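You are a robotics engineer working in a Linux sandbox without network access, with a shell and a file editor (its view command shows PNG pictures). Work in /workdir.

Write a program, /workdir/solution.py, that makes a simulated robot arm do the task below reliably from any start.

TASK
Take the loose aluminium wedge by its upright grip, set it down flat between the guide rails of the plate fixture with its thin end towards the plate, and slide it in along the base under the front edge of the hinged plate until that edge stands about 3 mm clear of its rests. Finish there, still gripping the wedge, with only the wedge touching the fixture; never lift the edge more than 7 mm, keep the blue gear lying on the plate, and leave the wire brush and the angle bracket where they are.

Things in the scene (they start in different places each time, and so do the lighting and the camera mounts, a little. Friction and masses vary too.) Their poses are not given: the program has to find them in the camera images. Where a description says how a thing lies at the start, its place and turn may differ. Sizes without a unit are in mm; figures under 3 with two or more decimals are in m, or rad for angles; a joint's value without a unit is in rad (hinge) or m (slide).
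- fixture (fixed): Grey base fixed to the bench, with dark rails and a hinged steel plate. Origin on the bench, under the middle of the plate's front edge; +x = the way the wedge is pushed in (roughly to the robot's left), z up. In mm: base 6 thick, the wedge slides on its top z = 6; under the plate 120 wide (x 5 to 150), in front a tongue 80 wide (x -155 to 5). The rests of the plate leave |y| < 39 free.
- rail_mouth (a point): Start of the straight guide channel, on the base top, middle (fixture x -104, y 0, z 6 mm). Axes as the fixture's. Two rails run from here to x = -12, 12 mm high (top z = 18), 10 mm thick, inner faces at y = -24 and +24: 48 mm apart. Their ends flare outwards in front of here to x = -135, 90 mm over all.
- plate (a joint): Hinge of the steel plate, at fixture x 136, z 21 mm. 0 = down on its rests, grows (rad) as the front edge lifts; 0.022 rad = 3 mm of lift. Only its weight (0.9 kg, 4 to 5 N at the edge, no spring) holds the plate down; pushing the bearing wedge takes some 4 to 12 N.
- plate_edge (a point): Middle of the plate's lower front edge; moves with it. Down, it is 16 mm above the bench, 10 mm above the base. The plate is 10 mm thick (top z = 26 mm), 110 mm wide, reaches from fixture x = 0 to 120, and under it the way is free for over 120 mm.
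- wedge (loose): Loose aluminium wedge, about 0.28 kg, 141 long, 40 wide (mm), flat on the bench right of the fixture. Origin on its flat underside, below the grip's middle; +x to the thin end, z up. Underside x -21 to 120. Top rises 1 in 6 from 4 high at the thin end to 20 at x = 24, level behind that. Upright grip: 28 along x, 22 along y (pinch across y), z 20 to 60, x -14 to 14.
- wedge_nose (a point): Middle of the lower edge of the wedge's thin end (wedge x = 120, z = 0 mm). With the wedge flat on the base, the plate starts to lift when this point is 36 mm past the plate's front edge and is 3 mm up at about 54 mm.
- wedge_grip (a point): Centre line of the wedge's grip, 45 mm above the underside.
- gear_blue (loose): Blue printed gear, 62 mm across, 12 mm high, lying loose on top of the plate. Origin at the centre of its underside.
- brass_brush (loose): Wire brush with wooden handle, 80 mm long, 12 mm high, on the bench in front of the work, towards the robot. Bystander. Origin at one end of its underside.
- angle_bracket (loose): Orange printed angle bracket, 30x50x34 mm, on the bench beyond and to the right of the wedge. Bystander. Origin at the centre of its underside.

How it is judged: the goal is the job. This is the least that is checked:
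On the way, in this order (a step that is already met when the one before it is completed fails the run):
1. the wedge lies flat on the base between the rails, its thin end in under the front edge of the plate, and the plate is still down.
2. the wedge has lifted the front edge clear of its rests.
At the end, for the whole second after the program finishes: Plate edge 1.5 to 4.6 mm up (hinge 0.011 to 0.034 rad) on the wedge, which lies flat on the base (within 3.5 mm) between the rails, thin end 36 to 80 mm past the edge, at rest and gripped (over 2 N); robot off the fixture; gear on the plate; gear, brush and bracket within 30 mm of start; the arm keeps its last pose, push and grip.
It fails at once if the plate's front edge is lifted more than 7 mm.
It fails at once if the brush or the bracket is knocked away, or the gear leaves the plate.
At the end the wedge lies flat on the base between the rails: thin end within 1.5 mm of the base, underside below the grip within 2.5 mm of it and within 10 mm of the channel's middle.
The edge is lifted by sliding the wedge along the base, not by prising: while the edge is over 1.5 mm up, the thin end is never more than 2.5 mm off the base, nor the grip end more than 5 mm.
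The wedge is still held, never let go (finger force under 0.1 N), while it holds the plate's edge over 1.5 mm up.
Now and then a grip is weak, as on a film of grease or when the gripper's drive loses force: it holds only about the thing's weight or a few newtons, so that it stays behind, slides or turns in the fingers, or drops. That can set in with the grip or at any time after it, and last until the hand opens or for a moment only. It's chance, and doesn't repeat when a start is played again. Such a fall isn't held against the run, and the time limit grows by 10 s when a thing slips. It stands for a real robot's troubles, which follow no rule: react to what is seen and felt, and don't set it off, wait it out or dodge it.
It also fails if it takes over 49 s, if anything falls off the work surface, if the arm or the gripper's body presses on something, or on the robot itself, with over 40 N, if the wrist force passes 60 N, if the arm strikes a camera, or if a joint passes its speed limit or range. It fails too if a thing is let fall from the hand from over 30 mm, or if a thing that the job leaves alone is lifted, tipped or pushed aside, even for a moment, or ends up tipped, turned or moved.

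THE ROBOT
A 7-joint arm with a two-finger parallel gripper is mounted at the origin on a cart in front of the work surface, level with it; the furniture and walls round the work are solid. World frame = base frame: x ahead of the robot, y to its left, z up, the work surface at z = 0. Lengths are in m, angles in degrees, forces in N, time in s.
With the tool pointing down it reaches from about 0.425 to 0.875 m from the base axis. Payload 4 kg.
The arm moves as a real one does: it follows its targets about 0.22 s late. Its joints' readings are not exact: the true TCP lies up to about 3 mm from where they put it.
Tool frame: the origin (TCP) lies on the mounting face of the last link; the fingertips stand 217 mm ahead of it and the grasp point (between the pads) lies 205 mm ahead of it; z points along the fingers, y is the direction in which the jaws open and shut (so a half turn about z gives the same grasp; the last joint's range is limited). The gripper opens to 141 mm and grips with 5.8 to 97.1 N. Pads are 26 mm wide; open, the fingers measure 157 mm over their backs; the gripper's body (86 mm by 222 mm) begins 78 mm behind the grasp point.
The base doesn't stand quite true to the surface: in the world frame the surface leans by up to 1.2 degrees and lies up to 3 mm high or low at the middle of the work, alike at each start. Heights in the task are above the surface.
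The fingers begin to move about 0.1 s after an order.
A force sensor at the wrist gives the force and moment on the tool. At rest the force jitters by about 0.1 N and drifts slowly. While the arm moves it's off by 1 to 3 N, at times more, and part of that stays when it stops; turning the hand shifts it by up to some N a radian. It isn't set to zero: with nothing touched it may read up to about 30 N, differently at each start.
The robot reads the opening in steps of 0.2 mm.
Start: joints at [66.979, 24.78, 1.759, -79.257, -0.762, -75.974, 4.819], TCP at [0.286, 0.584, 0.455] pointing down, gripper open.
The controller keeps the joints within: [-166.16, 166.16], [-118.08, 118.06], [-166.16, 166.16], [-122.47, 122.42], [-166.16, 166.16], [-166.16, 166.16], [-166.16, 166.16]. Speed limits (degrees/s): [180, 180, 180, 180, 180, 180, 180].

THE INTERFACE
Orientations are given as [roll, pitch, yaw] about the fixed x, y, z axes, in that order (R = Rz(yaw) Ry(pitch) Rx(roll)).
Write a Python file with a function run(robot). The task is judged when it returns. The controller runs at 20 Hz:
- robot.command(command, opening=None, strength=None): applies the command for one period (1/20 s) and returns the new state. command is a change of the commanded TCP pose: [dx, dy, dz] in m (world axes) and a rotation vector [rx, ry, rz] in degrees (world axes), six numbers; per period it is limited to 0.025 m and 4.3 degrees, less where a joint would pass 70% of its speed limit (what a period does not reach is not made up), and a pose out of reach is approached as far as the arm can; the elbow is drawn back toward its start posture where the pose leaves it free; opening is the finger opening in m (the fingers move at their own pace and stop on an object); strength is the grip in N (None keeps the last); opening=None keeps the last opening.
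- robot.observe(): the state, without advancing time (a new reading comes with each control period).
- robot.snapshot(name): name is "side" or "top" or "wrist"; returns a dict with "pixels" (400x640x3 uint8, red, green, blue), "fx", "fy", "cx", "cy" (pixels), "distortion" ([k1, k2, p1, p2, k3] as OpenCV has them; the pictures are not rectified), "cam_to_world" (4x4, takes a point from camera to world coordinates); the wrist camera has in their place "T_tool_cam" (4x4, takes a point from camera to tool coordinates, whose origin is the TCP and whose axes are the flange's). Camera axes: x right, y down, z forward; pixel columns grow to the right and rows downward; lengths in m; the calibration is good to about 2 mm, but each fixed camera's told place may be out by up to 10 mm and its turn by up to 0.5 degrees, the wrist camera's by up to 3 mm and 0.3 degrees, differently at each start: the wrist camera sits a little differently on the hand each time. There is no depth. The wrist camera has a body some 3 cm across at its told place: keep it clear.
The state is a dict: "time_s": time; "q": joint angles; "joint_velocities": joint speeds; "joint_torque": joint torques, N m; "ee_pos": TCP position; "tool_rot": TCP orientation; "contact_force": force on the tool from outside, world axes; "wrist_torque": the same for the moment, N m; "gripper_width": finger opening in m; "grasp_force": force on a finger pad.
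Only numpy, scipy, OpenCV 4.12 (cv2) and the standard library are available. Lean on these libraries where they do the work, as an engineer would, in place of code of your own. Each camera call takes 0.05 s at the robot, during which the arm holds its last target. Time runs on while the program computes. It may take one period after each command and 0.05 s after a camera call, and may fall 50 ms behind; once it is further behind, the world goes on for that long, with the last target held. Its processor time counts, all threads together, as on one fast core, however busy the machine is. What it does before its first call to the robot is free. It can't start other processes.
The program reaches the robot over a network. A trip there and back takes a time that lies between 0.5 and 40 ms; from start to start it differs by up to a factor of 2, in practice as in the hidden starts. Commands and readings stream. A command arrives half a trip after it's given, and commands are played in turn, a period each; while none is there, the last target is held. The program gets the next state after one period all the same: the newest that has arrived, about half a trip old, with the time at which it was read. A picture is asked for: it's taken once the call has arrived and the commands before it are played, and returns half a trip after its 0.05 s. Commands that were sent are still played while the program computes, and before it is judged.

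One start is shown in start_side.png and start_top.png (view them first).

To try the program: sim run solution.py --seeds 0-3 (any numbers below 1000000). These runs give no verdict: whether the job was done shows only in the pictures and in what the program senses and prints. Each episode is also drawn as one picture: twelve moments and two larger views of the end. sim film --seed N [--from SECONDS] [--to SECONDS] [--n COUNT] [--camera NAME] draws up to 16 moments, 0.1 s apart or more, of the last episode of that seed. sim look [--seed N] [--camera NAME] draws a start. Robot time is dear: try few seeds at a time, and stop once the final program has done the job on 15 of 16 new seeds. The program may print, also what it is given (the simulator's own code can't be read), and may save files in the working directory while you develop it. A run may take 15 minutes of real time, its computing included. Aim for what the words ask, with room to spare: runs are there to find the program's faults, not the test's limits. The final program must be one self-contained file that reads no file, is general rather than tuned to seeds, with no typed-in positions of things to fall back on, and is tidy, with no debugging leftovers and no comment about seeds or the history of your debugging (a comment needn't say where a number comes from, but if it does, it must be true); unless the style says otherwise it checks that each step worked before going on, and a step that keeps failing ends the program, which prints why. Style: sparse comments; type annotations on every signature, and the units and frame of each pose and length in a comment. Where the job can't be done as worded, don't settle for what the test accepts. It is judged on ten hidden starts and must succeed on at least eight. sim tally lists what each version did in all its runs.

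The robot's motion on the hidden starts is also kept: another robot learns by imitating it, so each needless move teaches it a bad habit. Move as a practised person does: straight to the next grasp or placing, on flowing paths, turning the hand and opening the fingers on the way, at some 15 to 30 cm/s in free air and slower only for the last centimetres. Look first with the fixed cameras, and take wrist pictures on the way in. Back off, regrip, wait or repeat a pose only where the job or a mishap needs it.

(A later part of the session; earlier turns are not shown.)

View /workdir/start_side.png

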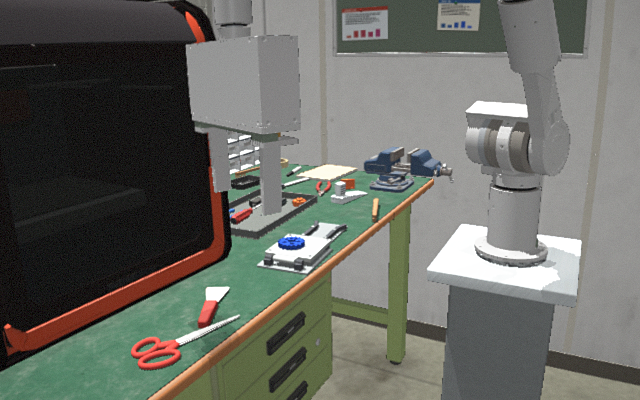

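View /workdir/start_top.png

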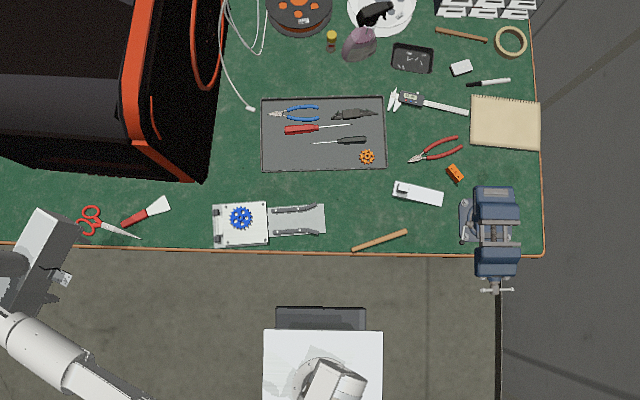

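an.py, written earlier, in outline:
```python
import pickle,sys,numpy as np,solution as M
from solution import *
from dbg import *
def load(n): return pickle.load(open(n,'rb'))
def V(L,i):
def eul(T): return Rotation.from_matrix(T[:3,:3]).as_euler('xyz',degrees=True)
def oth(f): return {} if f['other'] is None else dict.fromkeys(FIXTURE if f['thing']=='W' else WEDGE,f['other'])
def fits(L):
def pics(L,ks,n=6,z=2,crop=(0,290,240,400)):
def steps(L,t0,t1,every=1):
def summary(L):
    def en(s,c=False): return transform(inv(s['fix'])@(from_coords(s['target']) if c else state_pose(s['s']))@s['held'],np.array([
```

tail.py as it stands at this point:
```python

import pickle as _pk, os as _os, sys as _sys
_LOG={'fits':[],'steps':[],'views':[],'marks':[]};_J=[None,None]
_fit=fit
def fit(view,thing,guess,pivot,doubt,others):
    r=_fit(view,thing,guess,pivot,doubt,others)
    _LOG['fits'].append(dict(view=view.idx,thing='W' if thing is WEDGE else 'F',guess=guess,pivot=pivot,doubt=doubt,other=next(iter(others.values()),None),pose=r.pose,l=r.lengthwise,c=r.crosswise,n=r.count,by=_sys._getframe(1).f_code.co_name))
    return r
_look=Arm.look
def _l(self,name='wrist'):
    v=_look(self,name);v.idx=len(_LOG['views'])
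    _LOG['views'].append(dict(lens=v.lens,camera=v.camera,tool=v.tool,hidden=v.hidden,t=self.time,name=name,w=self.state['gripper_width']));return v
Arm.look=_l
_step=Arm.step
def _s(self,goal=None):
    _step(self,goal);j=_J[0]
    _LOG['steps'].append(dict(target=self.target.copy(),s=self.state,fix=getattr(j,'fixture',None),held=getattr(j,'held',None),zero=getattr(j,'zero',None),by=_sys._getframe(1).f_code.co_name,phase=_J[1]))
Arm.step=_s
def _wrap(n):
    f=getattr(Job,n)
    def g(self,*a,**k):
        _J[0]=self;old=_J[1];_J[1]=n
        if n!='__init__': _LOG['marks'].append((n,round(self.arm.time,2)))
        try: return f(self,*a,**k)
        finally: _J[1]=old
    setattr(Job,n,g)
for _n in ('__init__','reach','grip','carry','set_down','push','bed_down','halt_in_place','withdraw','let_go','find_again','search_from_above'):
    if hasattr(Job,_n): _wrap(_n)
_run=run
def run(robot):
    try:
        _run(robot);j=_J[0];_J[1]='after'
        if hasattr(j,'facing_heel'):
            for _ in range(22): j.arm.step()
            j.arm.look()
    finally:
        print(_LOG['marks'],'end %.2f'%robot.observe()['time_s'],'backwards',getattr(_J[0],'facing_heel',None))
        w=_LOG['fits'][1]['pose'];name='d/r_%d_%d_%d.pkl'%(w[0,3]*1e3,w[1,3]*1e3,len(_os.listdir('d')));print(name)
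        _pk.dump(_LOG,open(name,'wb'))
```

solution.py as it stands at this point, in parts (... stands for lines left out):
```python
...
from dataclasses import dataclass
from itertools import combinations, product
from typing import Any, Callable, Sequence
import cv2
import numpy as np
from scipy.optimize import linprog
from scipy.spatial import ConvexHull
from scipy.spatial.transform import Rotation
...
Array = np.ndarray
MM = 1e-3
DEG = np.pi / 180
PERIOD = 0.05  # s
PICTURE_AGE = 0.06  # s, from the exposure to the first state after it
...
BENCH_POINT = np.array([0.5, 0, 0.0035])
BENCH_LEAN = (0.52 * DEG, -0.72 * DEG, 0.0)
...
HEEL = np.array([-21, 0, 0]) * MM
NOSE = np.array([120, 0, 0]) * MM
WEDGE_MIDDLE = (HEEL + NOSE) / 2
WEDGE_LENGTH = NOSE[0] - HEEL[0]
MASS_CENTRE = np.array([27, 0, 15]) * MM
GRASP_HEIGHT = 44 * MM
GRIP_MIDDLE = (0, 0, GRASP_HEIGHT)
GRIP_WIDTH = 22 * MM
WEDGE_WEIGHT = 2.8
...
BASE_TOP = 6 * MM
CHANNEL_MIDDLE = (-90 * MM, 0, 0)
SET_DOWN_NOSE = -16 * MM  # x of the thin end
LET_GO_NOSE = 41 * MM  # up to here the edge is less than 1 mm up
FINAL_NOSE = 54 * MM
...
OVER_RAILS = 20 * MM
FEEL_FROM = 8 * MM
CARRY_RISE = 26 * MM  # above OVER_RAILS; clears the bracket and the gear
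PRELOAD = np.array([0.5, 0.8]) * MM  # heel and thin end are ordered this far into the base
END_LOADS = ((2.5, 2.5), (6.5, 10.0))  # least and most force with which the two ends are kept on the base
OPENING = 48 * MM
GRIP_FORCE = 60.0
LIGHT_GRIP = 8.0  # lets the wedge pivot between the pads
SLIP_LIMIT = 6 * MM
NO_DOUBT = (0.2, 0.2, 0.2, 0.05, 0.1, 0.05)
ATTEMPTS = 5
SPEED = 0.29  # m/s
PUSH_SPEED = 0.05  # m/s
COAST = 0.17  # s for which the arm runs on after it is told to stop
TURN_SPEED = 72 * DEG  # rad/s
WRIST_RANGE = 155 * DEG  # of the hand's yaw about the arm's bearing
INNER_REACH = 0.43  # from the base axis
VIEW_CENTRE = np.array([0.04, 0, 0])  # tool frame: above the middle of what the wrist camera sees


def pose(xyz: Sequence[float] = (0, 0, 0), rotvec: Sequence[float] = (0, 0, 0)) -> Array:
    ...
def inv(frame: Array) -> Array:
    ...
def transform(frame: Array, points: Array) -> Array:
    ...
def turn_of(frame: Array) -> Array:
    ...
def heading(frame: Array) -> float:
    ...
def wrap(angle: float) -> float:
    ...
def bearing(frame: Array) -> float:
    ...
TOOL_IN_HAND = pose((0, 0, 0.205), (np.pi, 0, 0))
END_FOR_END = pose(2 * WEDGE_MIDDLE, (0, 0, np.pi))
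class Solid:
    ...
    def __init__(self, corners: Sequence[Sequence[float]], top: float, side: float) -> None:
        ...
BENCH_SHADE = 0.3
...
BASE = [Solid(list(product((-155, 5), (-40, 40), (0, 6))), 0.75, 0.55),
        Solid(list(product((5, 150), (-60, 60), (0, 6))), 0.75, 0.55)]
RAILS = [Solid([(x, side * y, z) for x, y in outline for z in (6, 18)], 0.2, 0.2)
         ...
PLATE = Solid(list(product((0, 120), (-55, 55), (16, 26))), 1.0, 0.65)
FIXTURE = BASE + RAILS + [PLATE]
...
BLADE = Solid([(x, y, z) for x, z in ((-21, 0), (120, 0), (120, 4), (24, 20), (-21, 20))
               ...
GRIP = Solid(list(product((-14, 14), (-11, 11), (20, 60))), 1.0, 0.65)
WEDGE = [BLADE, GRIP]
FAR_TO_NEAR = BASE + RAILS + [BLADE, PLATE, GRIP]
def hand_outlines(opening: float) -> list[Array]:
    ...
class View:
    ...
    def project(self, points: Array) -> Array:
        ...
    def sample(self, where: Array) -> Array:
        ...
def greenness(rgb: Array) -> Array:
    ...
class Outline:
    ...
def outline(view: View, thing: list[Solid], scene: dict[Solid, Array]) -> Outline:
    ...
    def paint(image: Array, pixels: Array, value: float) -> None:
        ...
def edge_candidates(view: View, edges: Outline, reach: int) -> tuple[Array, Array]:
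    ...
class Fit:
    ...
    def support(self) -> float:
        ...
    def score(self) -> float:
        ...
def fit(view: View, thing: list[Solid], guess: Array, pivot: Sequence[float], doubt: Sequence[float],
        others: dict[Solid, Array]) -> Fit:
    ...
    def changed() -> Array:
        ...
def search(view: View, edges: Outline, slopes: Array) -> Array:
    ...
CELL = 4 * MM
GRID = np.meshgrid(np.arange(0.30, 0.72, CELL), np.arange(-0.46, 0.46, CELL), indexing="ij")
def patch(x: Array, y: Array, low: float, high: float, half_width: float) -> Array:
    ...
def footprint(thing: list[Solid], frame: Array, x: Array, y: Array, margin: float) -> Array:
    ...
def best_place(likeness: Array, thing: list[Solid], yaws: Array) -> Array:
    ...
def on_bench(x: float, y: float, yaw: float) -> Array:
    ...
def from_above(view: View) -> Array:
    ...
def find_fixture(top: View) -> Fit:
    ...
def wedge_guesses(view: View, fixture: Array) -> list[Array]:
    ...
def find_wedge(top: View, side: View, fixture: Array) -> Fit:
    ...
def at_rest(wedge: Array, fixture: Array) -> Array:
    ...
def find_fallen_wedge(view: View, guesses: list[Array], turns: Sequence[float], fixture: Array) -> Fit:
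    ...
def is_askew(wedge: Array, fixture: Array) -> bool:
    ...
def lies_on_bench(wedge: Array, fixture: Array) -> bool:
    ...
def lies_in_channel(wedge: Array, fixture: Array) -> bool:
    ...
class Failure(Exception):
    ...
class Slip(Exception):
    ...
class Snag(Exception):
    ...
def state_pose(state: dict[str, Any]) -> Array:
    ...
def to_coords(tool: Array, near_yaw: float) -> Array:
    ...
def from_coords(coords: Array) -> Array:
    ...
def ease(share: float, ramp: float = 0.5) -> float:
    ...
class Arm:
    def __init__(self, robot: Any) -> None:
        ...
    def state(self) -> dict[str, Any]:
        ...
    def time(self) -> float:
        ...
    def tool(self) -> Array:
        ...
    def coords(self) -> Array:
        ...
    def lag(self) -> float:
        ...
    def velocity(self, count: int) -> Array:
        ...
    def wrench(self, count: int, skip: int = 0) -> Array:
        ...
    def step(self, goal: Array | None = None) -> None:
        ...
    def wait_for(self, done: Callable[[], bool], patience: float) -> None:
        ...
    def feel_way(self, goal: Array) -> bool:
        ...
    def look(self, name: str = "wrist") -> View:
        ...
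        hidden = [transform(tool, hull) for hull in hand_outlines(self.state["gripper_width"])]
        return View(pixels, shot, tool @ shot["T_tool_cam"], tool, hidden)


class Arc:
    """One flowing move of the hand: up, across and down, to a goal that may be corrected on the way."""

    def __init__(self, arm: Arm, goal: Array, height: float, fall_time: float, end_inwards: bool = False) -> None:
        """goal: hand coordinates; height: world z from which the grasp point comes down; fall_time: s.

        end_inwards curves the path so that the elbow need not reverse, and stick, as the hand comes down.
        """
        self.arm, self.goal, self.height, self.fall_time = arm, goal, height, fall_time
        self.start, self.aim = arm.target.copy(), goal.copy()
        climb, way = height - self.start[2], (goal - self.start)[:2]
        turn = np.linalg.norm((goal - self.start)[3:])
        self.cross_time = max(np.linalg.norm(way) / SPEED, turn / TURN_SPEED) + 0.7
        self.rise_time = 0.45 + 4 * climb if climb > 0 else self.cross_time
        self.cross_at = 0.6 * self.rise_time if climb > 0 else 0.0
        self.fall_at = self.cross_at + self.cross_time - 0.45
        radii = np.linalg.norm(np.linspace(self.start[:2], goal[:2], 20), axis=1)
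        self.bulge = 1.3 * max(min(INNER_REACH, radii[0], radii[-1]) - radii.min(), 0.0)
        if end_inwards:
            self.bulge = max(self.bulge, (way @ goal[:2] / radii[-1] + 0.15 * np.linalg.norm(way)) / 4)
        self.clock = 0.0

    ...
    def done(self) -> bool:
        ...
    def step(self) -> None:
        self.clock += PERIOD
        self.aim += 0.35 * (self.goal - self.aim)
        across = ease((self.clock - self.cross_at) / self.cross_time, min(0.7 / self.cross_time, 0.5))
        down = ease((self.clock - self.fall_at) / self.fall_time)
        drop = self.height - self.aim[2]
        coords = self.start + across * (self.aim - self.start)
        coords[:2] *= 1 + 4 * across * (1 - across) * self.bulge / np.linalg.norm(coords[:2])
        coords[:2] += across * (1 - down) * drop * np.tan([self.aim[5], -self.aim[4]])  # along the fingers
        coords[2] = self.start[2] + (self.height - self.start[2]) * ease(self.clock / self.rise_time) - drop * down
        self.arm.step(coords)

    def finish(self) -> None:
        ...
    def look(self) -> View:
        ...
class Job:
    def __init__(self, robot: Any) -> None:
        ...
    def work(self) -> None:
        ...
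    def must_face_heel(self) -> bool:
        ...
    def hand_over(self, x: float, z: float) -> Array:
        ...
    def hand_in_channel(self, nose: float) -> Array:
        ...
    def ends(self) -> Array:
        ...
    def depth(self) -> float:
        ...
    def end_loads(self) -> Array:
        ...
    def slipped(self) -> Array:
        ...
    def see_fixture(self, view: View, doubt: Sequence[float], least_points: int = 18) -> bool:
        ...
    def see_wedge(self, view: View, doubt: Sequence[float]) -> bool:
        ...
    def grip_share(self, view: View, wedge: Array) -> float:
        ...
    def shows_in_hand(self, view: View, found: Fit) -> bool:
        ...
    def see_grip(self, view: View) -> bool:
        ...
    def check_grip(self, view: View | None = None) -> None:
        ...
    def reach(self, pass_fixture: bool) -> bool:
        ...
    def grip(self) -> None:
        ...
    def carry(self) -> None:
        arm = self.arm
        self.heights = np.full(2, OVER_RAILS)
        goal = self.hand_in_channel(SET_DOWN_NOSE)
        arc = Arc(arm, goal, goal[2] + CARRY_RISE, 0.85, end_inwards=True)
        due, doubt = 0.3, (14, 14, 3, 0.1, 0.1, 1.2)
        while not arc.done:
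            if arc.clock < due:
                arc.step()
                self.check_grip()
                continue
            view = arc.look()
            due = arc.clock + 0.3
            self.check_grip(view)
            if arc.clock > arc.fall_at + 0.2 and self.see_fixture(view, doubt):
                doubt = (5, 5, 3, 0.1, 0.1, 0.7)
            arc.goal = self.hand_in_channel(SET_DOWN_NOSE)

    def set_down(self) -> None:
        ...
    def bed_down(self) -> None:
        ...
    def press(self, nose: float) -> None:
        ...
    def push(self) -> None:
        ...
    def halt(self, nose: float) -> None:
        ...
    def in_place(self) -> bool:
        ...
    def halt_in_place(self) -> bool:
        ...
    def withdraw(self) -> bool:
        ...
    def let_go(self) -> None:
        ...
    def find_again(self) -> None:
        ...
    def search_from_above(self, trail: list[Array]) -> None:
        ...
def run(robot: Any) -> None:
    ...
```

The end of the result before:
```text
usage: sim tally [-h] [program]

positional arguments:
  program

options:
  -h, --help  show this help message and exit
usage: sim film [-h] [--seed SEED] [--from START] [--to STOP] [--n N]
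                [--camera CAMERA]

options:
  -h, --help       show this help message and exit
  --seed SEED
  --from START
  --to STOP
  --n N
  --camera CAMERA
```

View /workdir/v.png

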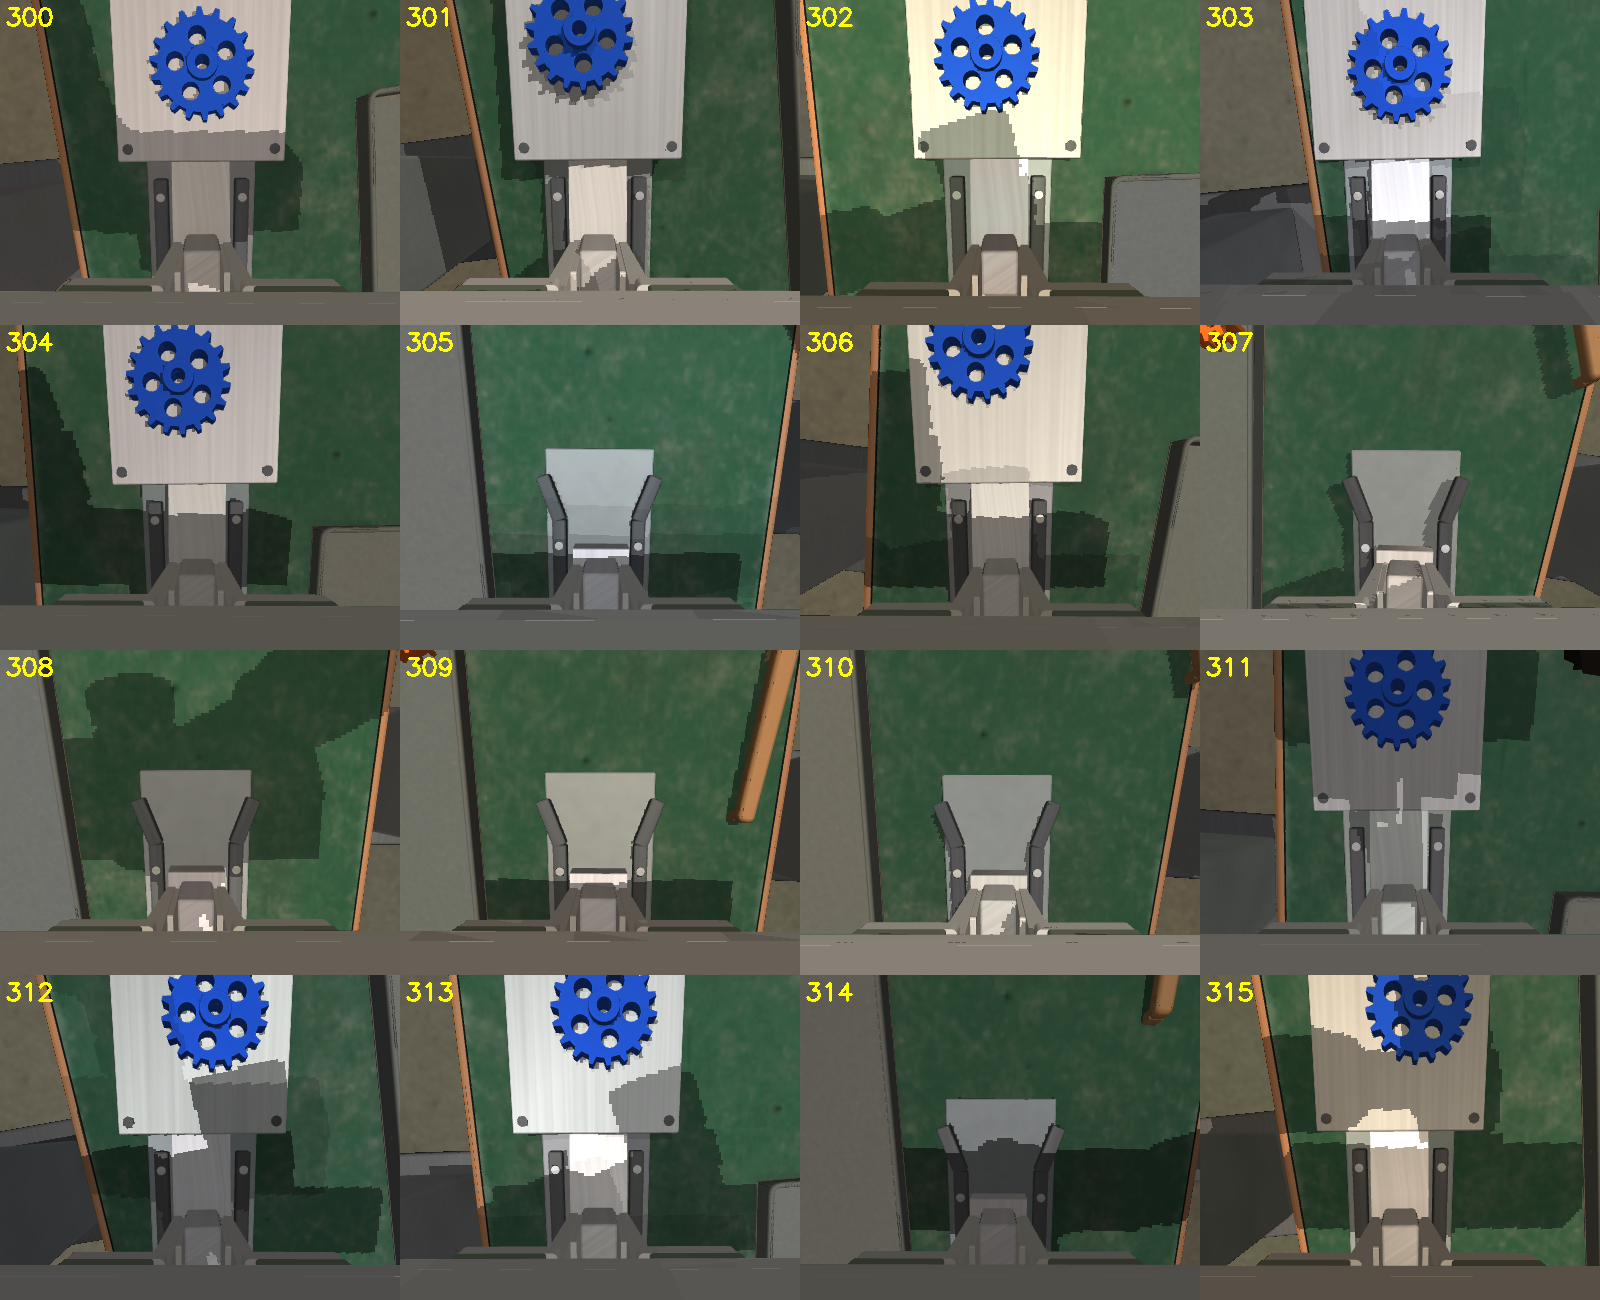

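```bash
cd /workdir && for s in $(seq 300 315); do sim film --seed $s --n 2 --camera top; done 2>&1 | tee films.txt | tail -4; python3 -c "
import cv2,re
for f in re.findall(r'/workdir\S+png',open('films.txt').read())[:2]: print(f,cv2.imread(f).shape)"
```

```text
picture: /workdir/pics/part_16_312.png
picture: /workdir/pics/part_17_313.png
picture: /workdir/pics/part_18_314.png
picture: /workdir/pics/part_19_315.png
/workdir/pics/part_4_300.png (450, 1200, 3)
/workdir/pics/part_5_301.png (450, 1200, 3)
```

```bash
cd /workdir && python3 -c "
import cv2,re,numpy as np
I=[]
for f in re.findall(r'/workdir\S+png',open('films.txt').read()):
    i=cv2.imread(f);a,b=i[:,:600],i[:,600:]
    d=np.clip(cv2.absdiff(a,b).astype(int)*3+b*.25,0,255).astype('u1')[130:310,270:500]
    d=cv2.resize(d,None,fx=2,fy=2,interpolation=0);cv2.putText(d,f[-7:-4],(5,25),0,.8,(0,255,255),2);I.append(d)
cv2.imwrite('v.png',np.vstack([np.hstack(I[k:k+4]) for k in range(0,16,4)]))"
```

View /workdir/v.png

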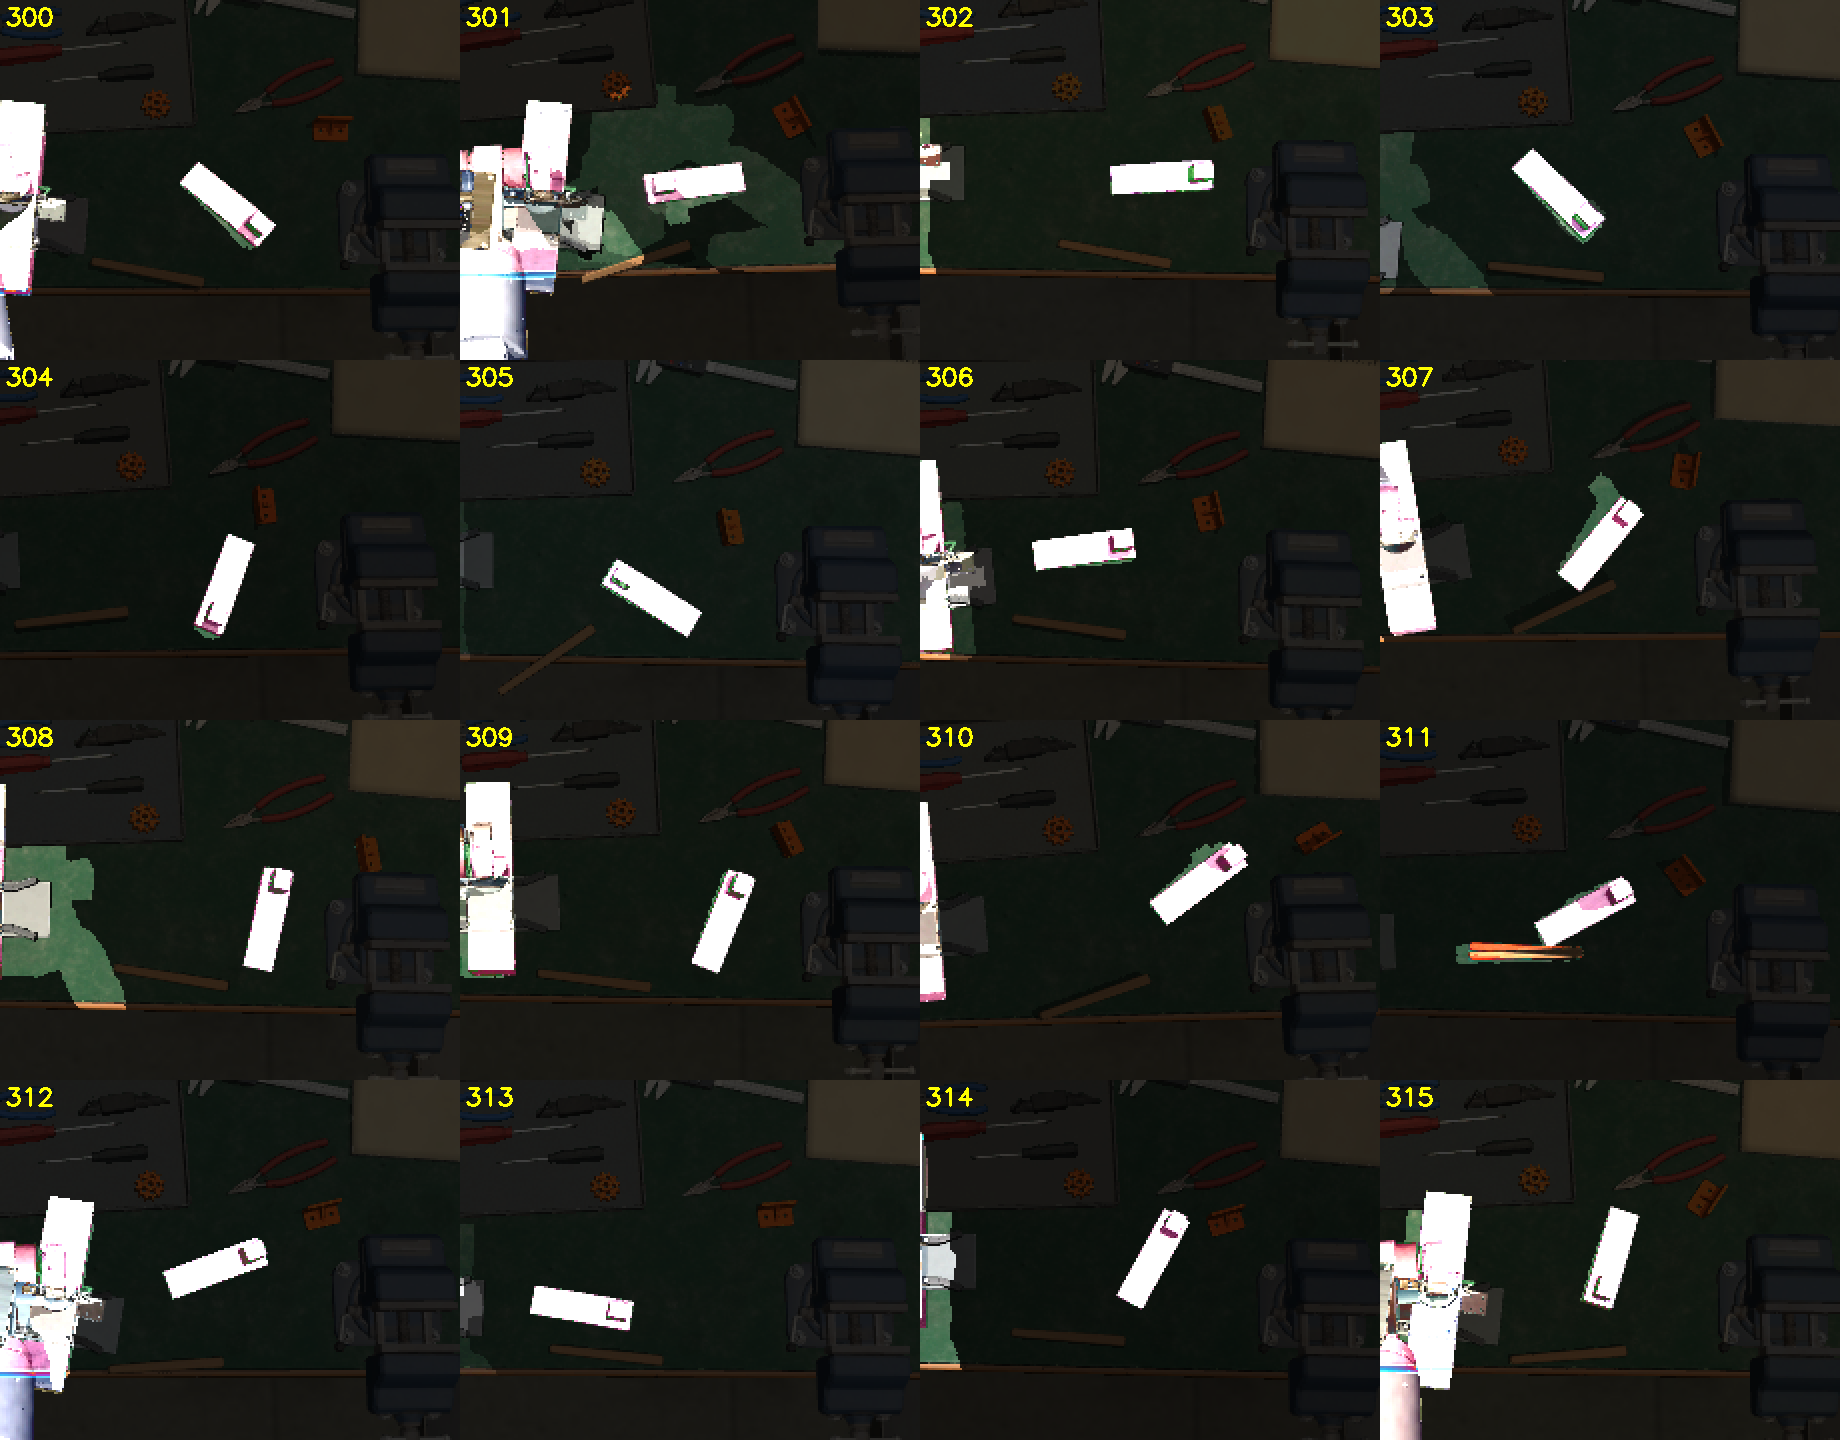

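```bash
cd /workdir && sim film --seed 311 --from 3.9 --to 6.9 --n 16 --camera wrist | tee f.txt; cp $(grep -o '/workdir\S*png' f.txt) v.png
```

View /workdir/v.png

```text
picture: /workdir/pics/part_20_311.png
```

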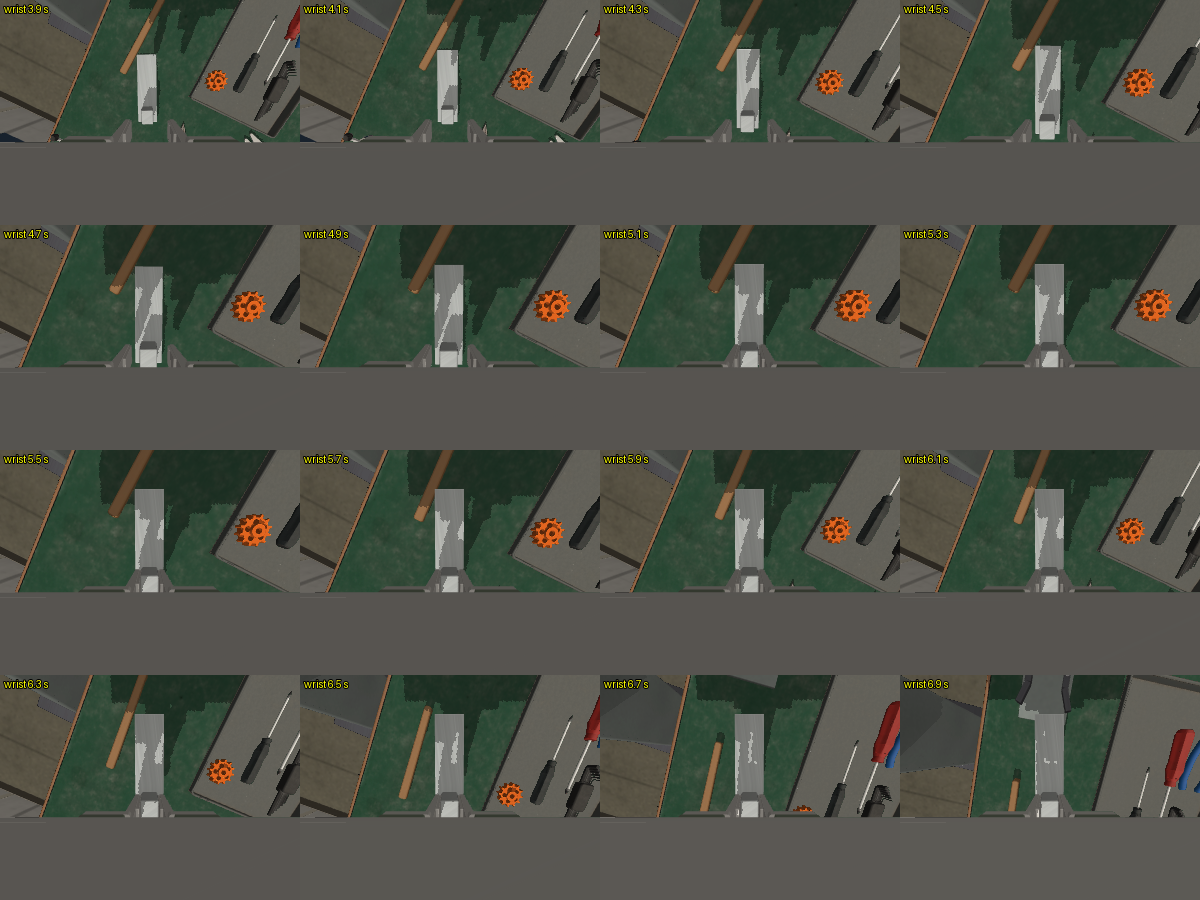

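```bash
cd /workdir && cat > t12.py <<'E'
from an import *
import glob
np.set_printoptions(precision=1)
def lift(n,verbose=False):
    L=load(n);S=L['steps'];k=[i for i,s in enumerate(S) if s['phase']=='carry']
    if not k: return
    k=k[0];h=S[k]['held'];W0=state_pose(S[k-1]['s'])@h;b=bearing(W0);R=pose(rotvec=(0,0,b))[:3,:3]
    P=np.array([(transform(state_pose(s['s'])@h,np.array([HEEL,NOSE]))-transform(W0,np.array([HEEL,NOSE])))@R*1e3 for s in S[k:k+16]])
    if P[:,1,2].max()<20: return
    z=np.maximum.accumulate(P[:,1,2])
    f=lambda e,a:np.array([np.interp(q,z,P[:,e,a]) for q in (2,6,12,20,35)])
    print(n[2:-4].ljust(14),'r %.2f'%np.linalg.norm(W0[:2,3]),'nose rad',f(1,0),'tan',f(1,1),'heel rad',f(0,0),'hz',f(0,2)[2:3])
    if verbose:
        for s,p in zip(S[k:k+16],P): print('%.2f'%s['s']['time_s'],(s['target'][:3]-S[k-1]['target'][:3])@R*1e3,p.ravel(),np.round(np.array(s['s']['q'])-S[k-1]['s']['q'],2).tolist())
if __name__=='__main__':
    for n in sorted(glob.glob('d/r_*.pkl'),key=lambda s:int(s.split('_')[-1][:-4]))[20:]: lift(n)
    lift('d/r_501_-163_41.pkl',1);lift('d/r_542_-337_39.pkl',1)
E
python3 t12.py
```

```text
r_506_-294_23  r 0.53 nose rad [-1.6 -0.6 -2.2 -3.6 -1.2] tan [ 0.1 -0.3 -0.2 -0.3 -0.6] heel rad [-1.2 -0.2 -1.8 -3.1 -0.7] hz [12.2]
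r_483_-282_24  r 0.47 nose rad [-3.2 -4.2 -5.6 -3.0  0.0] tan [0.5 0.6 0.9 1.2 1.1] heel rad [-3.2 -4.3 -5.6 -3.1 -0.1] hz [13.7]
r_431_-207_25  r 0.52 nose rad [ 0.3 -0.9 -3.0 -3.4  1.0] tan [-0.4 -0.6 -0.9 -0.7  0.2] heel rad [ 0.5 -0.8 -3.2 -3.4  0.8] hz [11.4]
r_483_-282_26  r 0.47 nose rad [-3.1 -4.2 -5.6 -3.0  0.0] tan [0.5 0.6 0.9 1.2 1.1] heel rad [-3.2 -4.3 -5.6 -3.1 -0.1] hz [13.7]
r_534_-118_27  r 0.47 nose rad [-4.6 -5.8 -7.2 -4.6 -1.1] tan [-0.2 -0.5 -0.9 -1.0 -0.1] heel rad [-4.1 -5.1 -6.2 -3.6 -0.5] hz [13.3]
r_433_-228_28  r 0.48 nose rad [-1.0 -2.3 -4.4 -3.7  0.1] tan [0.3 0.5 0.8 0.8 0.6] heel rad [-1.2 -2.4 -4.3 -3.2  0.5] hz [11.3]
r_472_-131_29  r 0.51 nose rad [-0.1 -1.6 -3.8 -2.8  1.3] tan [-0.5 -0.7 -0.9 -0.6  0.2] heel rad [-0.3 -1.8 -4.2 -3.1  0.7] hz [11.4]
r_462_-224_30  r 0.52 nose rad [-0.2 -1.2 -2.8 -3.0 -0.6] tan [-0.2 -0.3 -0.5 -0.3  0.5] heel rad [ 0.0 -0.9 -2.5 -2.6 -0.0] hz [12.5]
r_492_-200_31  r 0.54 nose rad [ 1.0  0.2 -1.8 -3.0  1.3] tan [-0.3 -0.5 -0.5 -0.4 -0.2] heel rad [ 0.9  0.1 -1.9 -3.1  1.2] hz [11.9]
r_445_-223_32  r 0.45 nose rad [-4.4 -5.3 -6.6 -4.5 -0.8] tan [ 0.1 -0.1 -0.4 -0.5  0.4] heel rad [-4.0 -4.6 -5.5 -3.5 -0.4] hz [12.6]
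r_500_-156_33  r 0.44 nose rad [-3.2 -3.8 -4.8 -3.0  0.1] tan [-0.3 -0.6 -1.1 -1.2 -0.4] heel rad [-3.1 -3.7 -4.6 -2.8  0.2] hz [13.2]
r_393_-249_34  r 0.55 nose rad [ 1.5  1.8 -0.4 -1.8  2.0] tan [-0.5 -0.8 -0.8 -0.7 -0.4] heel rad [ 1.5  1.6 -0.5 -1.9  1.9] hz [12.2]
r_389_-206_35  r 0.44 nose rad [-1.3 -2.5 -4.2 -3.0  0.3] tan [-0.0 -0.0  0.0  0.3  1.1] heel rad [-1.5 -2.6 -4.2 -2.7  0.9] hz [12.1]
r_492_-200_36  r 0.47 nose rad [-3.1 -5.0 -7.4 -4.9 -0.8] tan [-0.3 -0.4 -0.6 -0.6  0.5] heel rad [-3.1 -4.6 -6.6 -4.0 -0.6] hz [13.0]
r_450_-224_37  r 0.50 nose rad [-0.6 -2.0 -4.2 -3.5  0.1] tan [-0.7 -0.6 -0.4 -0.1  0.9] heel rad [-0.8 -2.2 -4.4 -3.5  0.3] hz [11.7]
r_528_-211_38  r 0.57 nose rad [ 0.3 -1.4 -4.0 -4.3  0.3] tan [-0.0 -0.1 -0.1 -0.3  0.2] heel rad [ 0.4 -1.4 -4.0 -4.3  0.2] hz [11.1]
r_542_-337_39  r 0.64 nose rad [ 1.0  0.6 -1.2 -2.8  0.0] tan [-0.1 -0.2 -0.2 -0.3 -0.2] heel rad [ 1.1  0.6 -1.1 -2.7  0.1] hz [12.1]
r_501_-163_40  r 0.44 nose rad [-1.6 -3.1 -5.0 -2.7  0.0] tan [-0.2 -0.2 -0.2 -0.2  0.0] heel rad [-1.6 -3.1 -5.0 -2.7  0.0] hz [13.5]
r_501_-163_41  r 0.43 nose rad [-2.2 -3.2 -4.7 -2.5  0.5] tan [-0.1 -0.1 -0.1  0.2  1.4] heel rad [-2.2 -3.2 -4.7 -2.5  0.5] hz [13.4]
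r_450_-224_43  r 0.50 nose rad [-0.6 -2.0 -4.2 -3.4  0.1] tan [-0.7 -0.6 -0.4 -0.1  0.9] heel rad [-0.8 -2.2 -4.4 -3.4  0.3] hz [11.7]
r_501_-163_41  r 0.43 nose rad [-2.2 -3.2 -4.7 -2.5  0.5] tan [-0.1 -0.1 -0.1  0.2  1.4] heel rad [-2.2 -3.2 -4.7 -2.5  0.5] hz [13.4]
4.86 [0.0 0.0 0.1] [ 0.0 -0.1  0.0  0.0 -0.3  0.0] [-0.01, -0.0, -0.0, 0.0, 0.0, 0.0, 0.07]
4.91 [0.0 0.0 1.1] [ 0.0 -0.1 -0.0  0.0 -0.1  0.0] [-0.01, -0.0, 0.0, -0.0, 0.0, 0.0, 0.01]
4.96 [0.0 0.0 3.6] [ 0.1 -0.1 -0.0  0.1 -0.0  0.0] [-0.01, -0.0, 0.0, 0.0, -0.0, 0.01, -0.03]
5.01 [0.0 0.0 8.0] [ 0.0 -0.1 -0.0  0.0 -0.0 -0.0] [-0.01, 0.0, 0.0, -0.0, -0.0, 0.01, -0.05]
5.06 [ 0.0  0.0 14.0] [ 0.1 -0.1 -0.0  0.0 -0.0  0.0] [-0.01, 0.0, -0.0, -0.0, -0.01, 0.01, -0.05]
5.11 [ 0.0  0.0 21.2] [ 0.1 -0.3  0.1  0.1  0.0  0.2] [0.04, -0.02, -0.01, -0.01, -0.09, 0.03, -0.02]
5.16 [ 0.0  0.0 32.7] [-2.0 -0.3  2.0 -2.0 -0.1  1.4] [0.2, -0.21, -0.14, 0.01, -0.33, -0.42, 0.21]
5.28 [ 0.0  0.1 42.3] [-4.9 -0.5 14.4 -4.9 -0.2 12.9] [1.02, -1.35, -0.95, 0.54, -1.29, -2.36, 1.08]
5.33 [ 0.0  0.3 46.7] [-2.6 -0.3 20.7 -2.6  0.2 19.9] [1.43, -1.91, -1.32, 0.91, -1.71, -2.95, 1.46]
5.38 [ 0.0  1.0 49.3] [-0.6  0.0 26.5 -0.6  0.7 26.4] [1.85, -2.44, -1.65, 1.24, -2.12, -3.49, 1.85]
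5.42 [ 0.0  2.2 50.3] [ 0.4  0.5 32.6  0.4  1.3 32.8] [2.23, -2.99, -1.96, 1.58, -2.53, -4.18, 2.22]
5.47 [ 0.0  4.1 50.5] [ 0.7  0.4 38.0  0.6  1.6 38.3] [2.54, -3.48, -2.23, 1.86, -2.93, -4.85, 2.51]
5.53 [ 0.0  6.8 50.5] [ 0.5  0.7 42.3  0.5  2.4 42.5] [2.8, -3.88, -2.41, 2.08, -3.26, -5.42, 2.65]
5.58 [-0.1 12.4 50.5] [ 0.0  1.4 45.2 -0.1  3.9 45.3] [3.01, -4.18, -2.46, 2.22, -3.53, -5.87, 2.65]
5.68 [-0.4 20.0 50.5] [-1.2  2.9 48.7 -1.5  9.7 48.5] [3.31, -4.63, -2.32, 2.3, -4.06, -6.38, 1.74]
5.73 [-0.8 26.1 50.5] [-0.6  4.2 49.4 -1.2 13.6 49.4] [3.38, -4.79, -2.09, 2.3, -4.29, -6.39, 1.14]
r_542_-337_39  r 0.64 nose rad [ 1.0  0.6 -1.2 -2.8  0.0] tan [-0.1 -0.2 -0.2 -0.3 -0.2] heel rad [ 1.1  0.6 -1.1 -2.7  0.1] hz [12.1]
5.66 [0.0 0.0 0.1] [ 0.1  0.1  0.3  0.0 -0.0  0.2] [-0.36, -0.21, 0.57, -0.15, -0.44, 0.11, 0.27]
5.71 [0.0 0.0 1.1] [ 0.4  0.1  0.7  0.4 -0.1  0.5] [-0.47, -0.29, 0.74, -0.2, -0.59, 0.17, 0.36]
5.76 [0.0 0.0 3.6] [ 0.6  0.1  1.2  0.6 -0.1  0.9] [-0.58, -0.38, 0.91, -0.22, -0.72, 0.18, 0.45]
5.81 [0.0 0.0 8.0] [ 0.8  0.1  1.7  0.7 -0.1  1.3] [-0.69, -0.47, 1.08, -0.25, -0.87, 0.18, 0.55]
5.86 [ 0.0  0.0 14.0] [ 1.2  0.2  2.7  1.1 -0.1  2.2] [-0.8, -0.59, 1.26, -0.27, -1.03, 0.18, 0.67]
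5.91 [ 0.0  0.0 21.3] [ 1.5  0.2  4.5  1.4 -0.1  3.8] [-0.92, -0.78, 1.45, -0.26, -1.23, 0.09, 0.82]
5.96 [ 0.0  0.0 32.8] [ 0.4  0.1  7.1  0.3 -0.2  6.6] [-1.03, -1.04, 1.62, -0.27, -1.44, -0.23, 0.98]
6.07 [-0.1  0.1 42.5] [-2.7 -0.0 17.3 -2.7 -0.3 17.6] [-1.22, -1.9, 1.92, -0.06, -1.99, -1.56, 1.41]
6.12 [-0.4  0.4 46.9] [-2.8 -0.0 23.8 -2.9 -0.3 24.2] [-1.28, -2.36, 2.01, 0.2, -2.22, -2.27, 1.58]
6.17 [-1.2  1.4 49.5] [-1.5 -0.0 29.8 -1.5 -0.3 29.9] [-1.34, -2.76, 2.1, 0.46, -2.44, -2.74, 1.77]
6.22 [-2.6  3.1 50.6] [ 0.3  0.1 36.1  0.2 -0.1 35.6] [-1.39, -3.18, 2.2, 0.72, -2.66, -3.15, 1.97]
6.27 [-4.9  5.8 50.7] [ 1.3  0.3 41.8  1.3  0.2 40.9] [-1.43, -3.58, 2.31, 0.95, -2.88, -3.59, 2.22]
6.32 [-8.1  9.5 50.7] [ 0.8  0.8 46.2  0.9  1.0 45.3] [-1.44, -3.93, 2.42, 1.05, -3.06, -4.0, 2.54]
6.37 [-14.8  17.4  50.7] [-0.2  1.6 49.2  0.0  2.4 48.4] [-1.42, -4.23, 2.52, 1.04, -3.2, -4.28, 2.97]
6.47 [-23.8  27.9  50.7] [-3.0  4.0 53.9 -2.0  7.3 52.7] [-1.15, -4.89, 2.6, 0.63, -3.4, -4.36, 4.48]
6.53 [-30.9  36.3  50.7] [-7.0  5.7 54.3 -5.5 10.6 53.6] [-0.92, -5.18, 2.59, 0.22, -3.44, -4.4, 5.34]
```

```bash
cd /workdir && cp solution.py solution_v17.bak && python3 - <<'E'
s=open('solution.py').read()
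def rep(a,b):
    global s
    assert s.count(a)==1,a
    s=s.replace(a,b)
rep("fall_time: float, end_inwards: bool = False)","fall_time: float, laden: bool = False)")
rep("""        end_inwards curves the path so that the elbow need not reverse, and stick, as the hand comes down.
""","""        The elbow sticks when it reverses, which makes the hand swerve. A laden move therefore leads it
        outwards at lift-off, and is curved so that it need not reverse as the hand comes down.
""")
rep("        if end_inwards:\n","        self.lead = ELBOW_LEAD if laden else 0.0\n        if laden:\n")
rep("end_inwards=True","laden=True")
rep("        coords[:2] *= 1 + 4 * across * (1 - across) * self.bulge / np.linalg.norm(coords[:2])\n",
"""        lead = self.lead * np.sin(np.pi * min(self.clock / LEAD_TIME, 1.0)) ** 2
        coords[:2] *= 1 + (lead + 4 * across * (1 - across) * self.bulge) / np.linalg.norm(coords[:2])
""")
rep("TURN_SPEED = ","ELBOW_LEAD = 7 * MM\nLEAD_TIME = 0.5  # s\nTURN_SPEED = ")
open('solution.py','w').write(s)
E
cat > cut.py <<'E'

_cg=Job.check_grip
def _c(self,view=None):
    _cg(self,view)
    if _J[1]=='carry' and self.arm.time>_LOG['marks'][-1][1]+1.0: raise Failure('cut')
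Job.check_grip=_c
def run(robot):
    _run(robot);w=_LOG['fits'][1]['pose'];name='d/r_%d_%d_%d.pkl'%(w[0,3]*1e3,w[1,3]*1e3,len(_os.listdir('d')));print(name);_pk.dump(_LOG,open(name,'wb'))
E
cat > cut.sh <<'E'
cat solution.py tail.py cut.py > dev.py; sim run dev.py --seeds $1 > out.txt; grep -E "^seed.*ran|peaks" out.txt
python3 -c "
from t12 import *
import re
for n in re.findall(r'd/r_\S+',open('out.txt').read()): lift(n)"; sim tally | tail -2
E
bash cut.sh 113,200,311
```

```text
seed 113: ran (7.07 s, 0.11 s of it while the program computed)
  peaks (forces smoothed over 0.04 s; joint_speed as a share of its limit): {'wrist_N': 6.43, 'joint_speed': 0.23}
seed 200: ran (7.92 s, 0.09 s of it while the program computed)
  peaks (forces smoothed over 0.04 s; joint_speed as a share of its limit): {'wrist_N': 5.06, 'joint_speed': 0.23}
seed 311: ran (7.54 s, 0.11 s of it while the program computed)
  peaks (forces smoothed over 0.04 s; joint_speed as a share of its limit): {'wrist_N': 15.74, 'joint_speed': 0.35}
r_492_-200_45  r 0.47 nose rad [-0.9 -0.5  0.1  1.5  1.8] tan [ 0.1  0.1  0.1 -0.1  0.1] heel rad [-0.9 -0.4  0.2  1.6  1.7] hz [12.7]
r_542_-337_46  r 0.64 nose rad [1.1 1.6 3.3 5.1 3.6] tan [-0.3 -0.2 -0.2 -0.2 -0.1] heel rad [1.2 1.7 3.4 5.1 3.7] hz [12.0]
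r_537_-229_44  r 0.58 nose rad [1.2 1.7 2.5 3.9 1.9] tan [-0.2 -0.2 -0.1 -0.2 -0.3] heel rad [1.1 1.7 2.5 3.9 1.8] hz [11.6]
version 18, dev.py: 3 runs, on seeds 113,200,311; peak wrist force 16 N, highest fall 0 mm, largest shift of a thing to be left alone 0 mm
The program as it stands hasn't run.
```

```bash
cd /workdir && python3 - <<'E'
s=open('solution.py').read()
def rep(a,b):
    global s
    assert s.count(a)==1,a
    s=s.replace(a,b)
rep("ELBOW_LEAD = 7 * MM\n","ELBOW_LEAD = ((0.45, 0.65), (7 * MM, 3 * MM))  # two distances from the base axis, and the lead at each\n")
rep("self.lead = ELBOW_LEAD if laden else 0.0","self.lead = np.interp(radii[0], *ELBOW_LEAD) if laden else 0.0")
open('solution.py','w').write(s)
E
python3 -c "
from an import *
L=load('d/r_537_-229_44.pkl');fits(L);z=L['steps'][0]['s']['contact_force']
for s in L['steps']:
    st=s['s']
    if 4.6<st['time_s']<5.9: print('%.2f'%st['time_s'],s['phase'],to_coords(state_pose(st),0)[:3]*1e3,s['target'][:3]*1e3,np.array(st['contact_force'])-z,'%.1f %.1f'%(st['grasp_force'],st['gripper_width']*1e3))
"
```

```text
0 v0 0.06 F find_fixtur [453.98 238.90   5.09] [-0.75 -0.47 93.94] d [-0.89  2.13 -0.00] [ 0.00  0.00 -2.06] 0.87 0.79 188
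1 v0 0.06 W find_wedge  [ 537.32 -229.53    1.89] [ -0.88  -0.10 119.03] d [ 3.47  0.25 -0.00] [-0.00  0.00 -0.97] 0.95 0.99 50
2 v1 0.12 W find_wedge  [ 519.81 -235.03   -3.83] [ -0.88  -0.10 119.05] d [ 3.68 18.08 -5.44] [0.00 0.00 0.02] 0.55 0.36 29
3 v0 0.06 W find_wedge  [ 489.41 -144.66    2.05] [  0.88   0.09 -60.07] d [-1.93 -0.20  0.00] [ 0.00 -0.00 -0.07] 0.94 0.51 46
4 v1 0.12 W find_wedge  [ 469.16 -150.67   -4.32] [  0.88   0.09 -60.03] d [ -4.89 -20.61  -6.06] [ 0.00 -0.00  0.04] 0.45 0.35 20
5 v2 2.35 F see_fixture [441.16 235.30  -0.63] [-0.75 -0.46 94.56] d [-2.75 12.13 -5.53] [ 0.01 -0.00  0.62] 0.90 0.77 366
6 v3 3.62 W see_wedge   [ 526.06 -230.18    0.60] [ -0.88  -0.09 119.73] d [ 4.90 10.18 -1.13] [0.00 0.00 0.70] 0.96 0.97 150
7 v4 3.98 W see_wedge   [ 525.96 -230.63    0.26] [ -0.88  -0.10 119.62] d [-0.34  0.32 -0.34] [ 0.00 -0.00 -0.12] 0.97 0.90 127
8 v5 4.34 W see_wedge   [ 526.05 -231.39   -0.49] [ -0.87  -0.10 119.67] d [-0.70  0.30 -0.74] [ 0.00 -0.00  0.05] 0.96 0.87 151
9 v6 5.21 W grip        [ 526.81 -231.79   -0.90] [ -0.87  -0.10 119.74] d [-0.72 -0.87 -0.42] [-0.00  0.00 -0.06] 0.99 0.94 139
10 v7 5.62 W see_grip    [ 527.74 -232.40    0.60] [ -0.64  -0.32 119.72] d [ 0.00  0.00 -0.01] [-0.00  0.01 -0.00] 0.99 0.94 139
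11 v8 6.03 W see_grip    [ 527.09 -230.96   45.53] [ -0.91   0.02 119.35] d [-0.01 -0.02 -0.01] [-0.00  0.01 -0.00] 0.94 0.87 139
4.64 reach [ 525.76 -230.32   58.90] [ 525.50 -231.73   44.44] [-0.09 -0.04 -0.84] 0.0 48.0
4.69 reach [ 525.57 -230.81   54.58] [ 525.51 -231.75   43.78] [-0.01  0.29 -0.48] 0.0 48.0
4.74 reach [ 525.51 -231.14   51.19] [ 525.51 -231.76   43.55] [-0.17  0.11 -0.93] 0.0 48.0
4.79 reach [ 525.48 -231.32   48.66] [ 525.51 -231.77   43.53] [ 0.09 -0.27 -0.23] 0.0 48.0
4.84 grip [ 525.51 -231.39   46.89] [ 525.51 -231.77   43.53] [-0.38  0.11 -0.42] 0.0 48.0
4.89 grip [ 525.55 -231.49   45.77] [ 525.51 -231.77   43.53] [-0.10  0.04 -0.60] 0.0 48.0
4.94 grip [ 525.50 -231.75   45.08] [ 525.51 -231.77   43.53] [-0.18  0.22 -0.11] 0.0 45.8
4.99 grip [ 525.52 -231.98   44.68] [ 525.51 -231.77   43.53] [-0.07 -0.01  0.14] 0.0 40.3
5.04 grip [ 525.50 -232.13   44.34] [ 525.51 -231.77   43.53] [0.10 0.14 0.08] 0.0 33.7
5.09 grip [ 525.40 -232.22   44.03] [ 525.51 -231.77   43.53] [ 0.14  0.19 -0.03] 0.0 26.9
5.14 grip [ 525.31 -232.30   43.82] [ 525.51 -231.77   43.53] [-0.43  0.07  0.53] 60.0 21.7
5.26 carry [ 525.54 -232.49   43.75] [ 526.12 -232.04   43.67] [-1.72  1.89 10.92] 60.0 21.7
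5.31 carry [ 525.63 -232.58   43.75] [ 527.72 -232.74   44.67] [-1.96  1.89 12.70] 60.0 21.7
5.36 carry [ 525.73 -232.69   43.74] [ 529.70 -233.62   47.18] [-2.24  1.99 14.51] 60.0 21.7
5.41 carry [ 525.87 -232.79   43.73] [ 531.30 -234.32   51.51] [-2.41  2.53 16.54] 60.0 21.7
5.46 carry [ 525.99 -232.93   43.75] [ 531.91 -234.59   57.58] [-1.80  1.44 10.36] 60.0 21.7
5.51 carry [ 526.23 -232.99   43.87] [ 531.30 -234.32   64.90] [ 0.09  0.00 -1.99] 60.0 21.7
5.56 carry [ 526.43 -232.97   44.78] [ 528.71 -233.18   76.52] [ 0.36 -0.01 -5.30] 60.0 21.7
5.67 carry [ 527.97 -233.60   57.24] [ 526.11 -231.96   86.37] [-0.49 -0.43 -3.29] 60.0 21.7
5.72 carry [ 528.88 -234.08   64.21] [ 525.46 -231.24   90.92] [ 0.79 -0.60 -2.17] 60.0 21.7
5.78 carry [ 528.41 -233.98   70.40] [ 525.34 -230.10   93.63] [ 0.45 -0.53 -2.95] 60.0 21.7
5.83 carry [ 527.11 -233.60   76.70] [ 525.13 -228.00   94.78] [ 0.05  0.25 -2.24] 60.0 21.7
5.88 carry [ 526.20 -233.27   82.46] [ 524.79 -224.70   94.99] [-0.00  0.36 -1.92] 60.0 21.7
```

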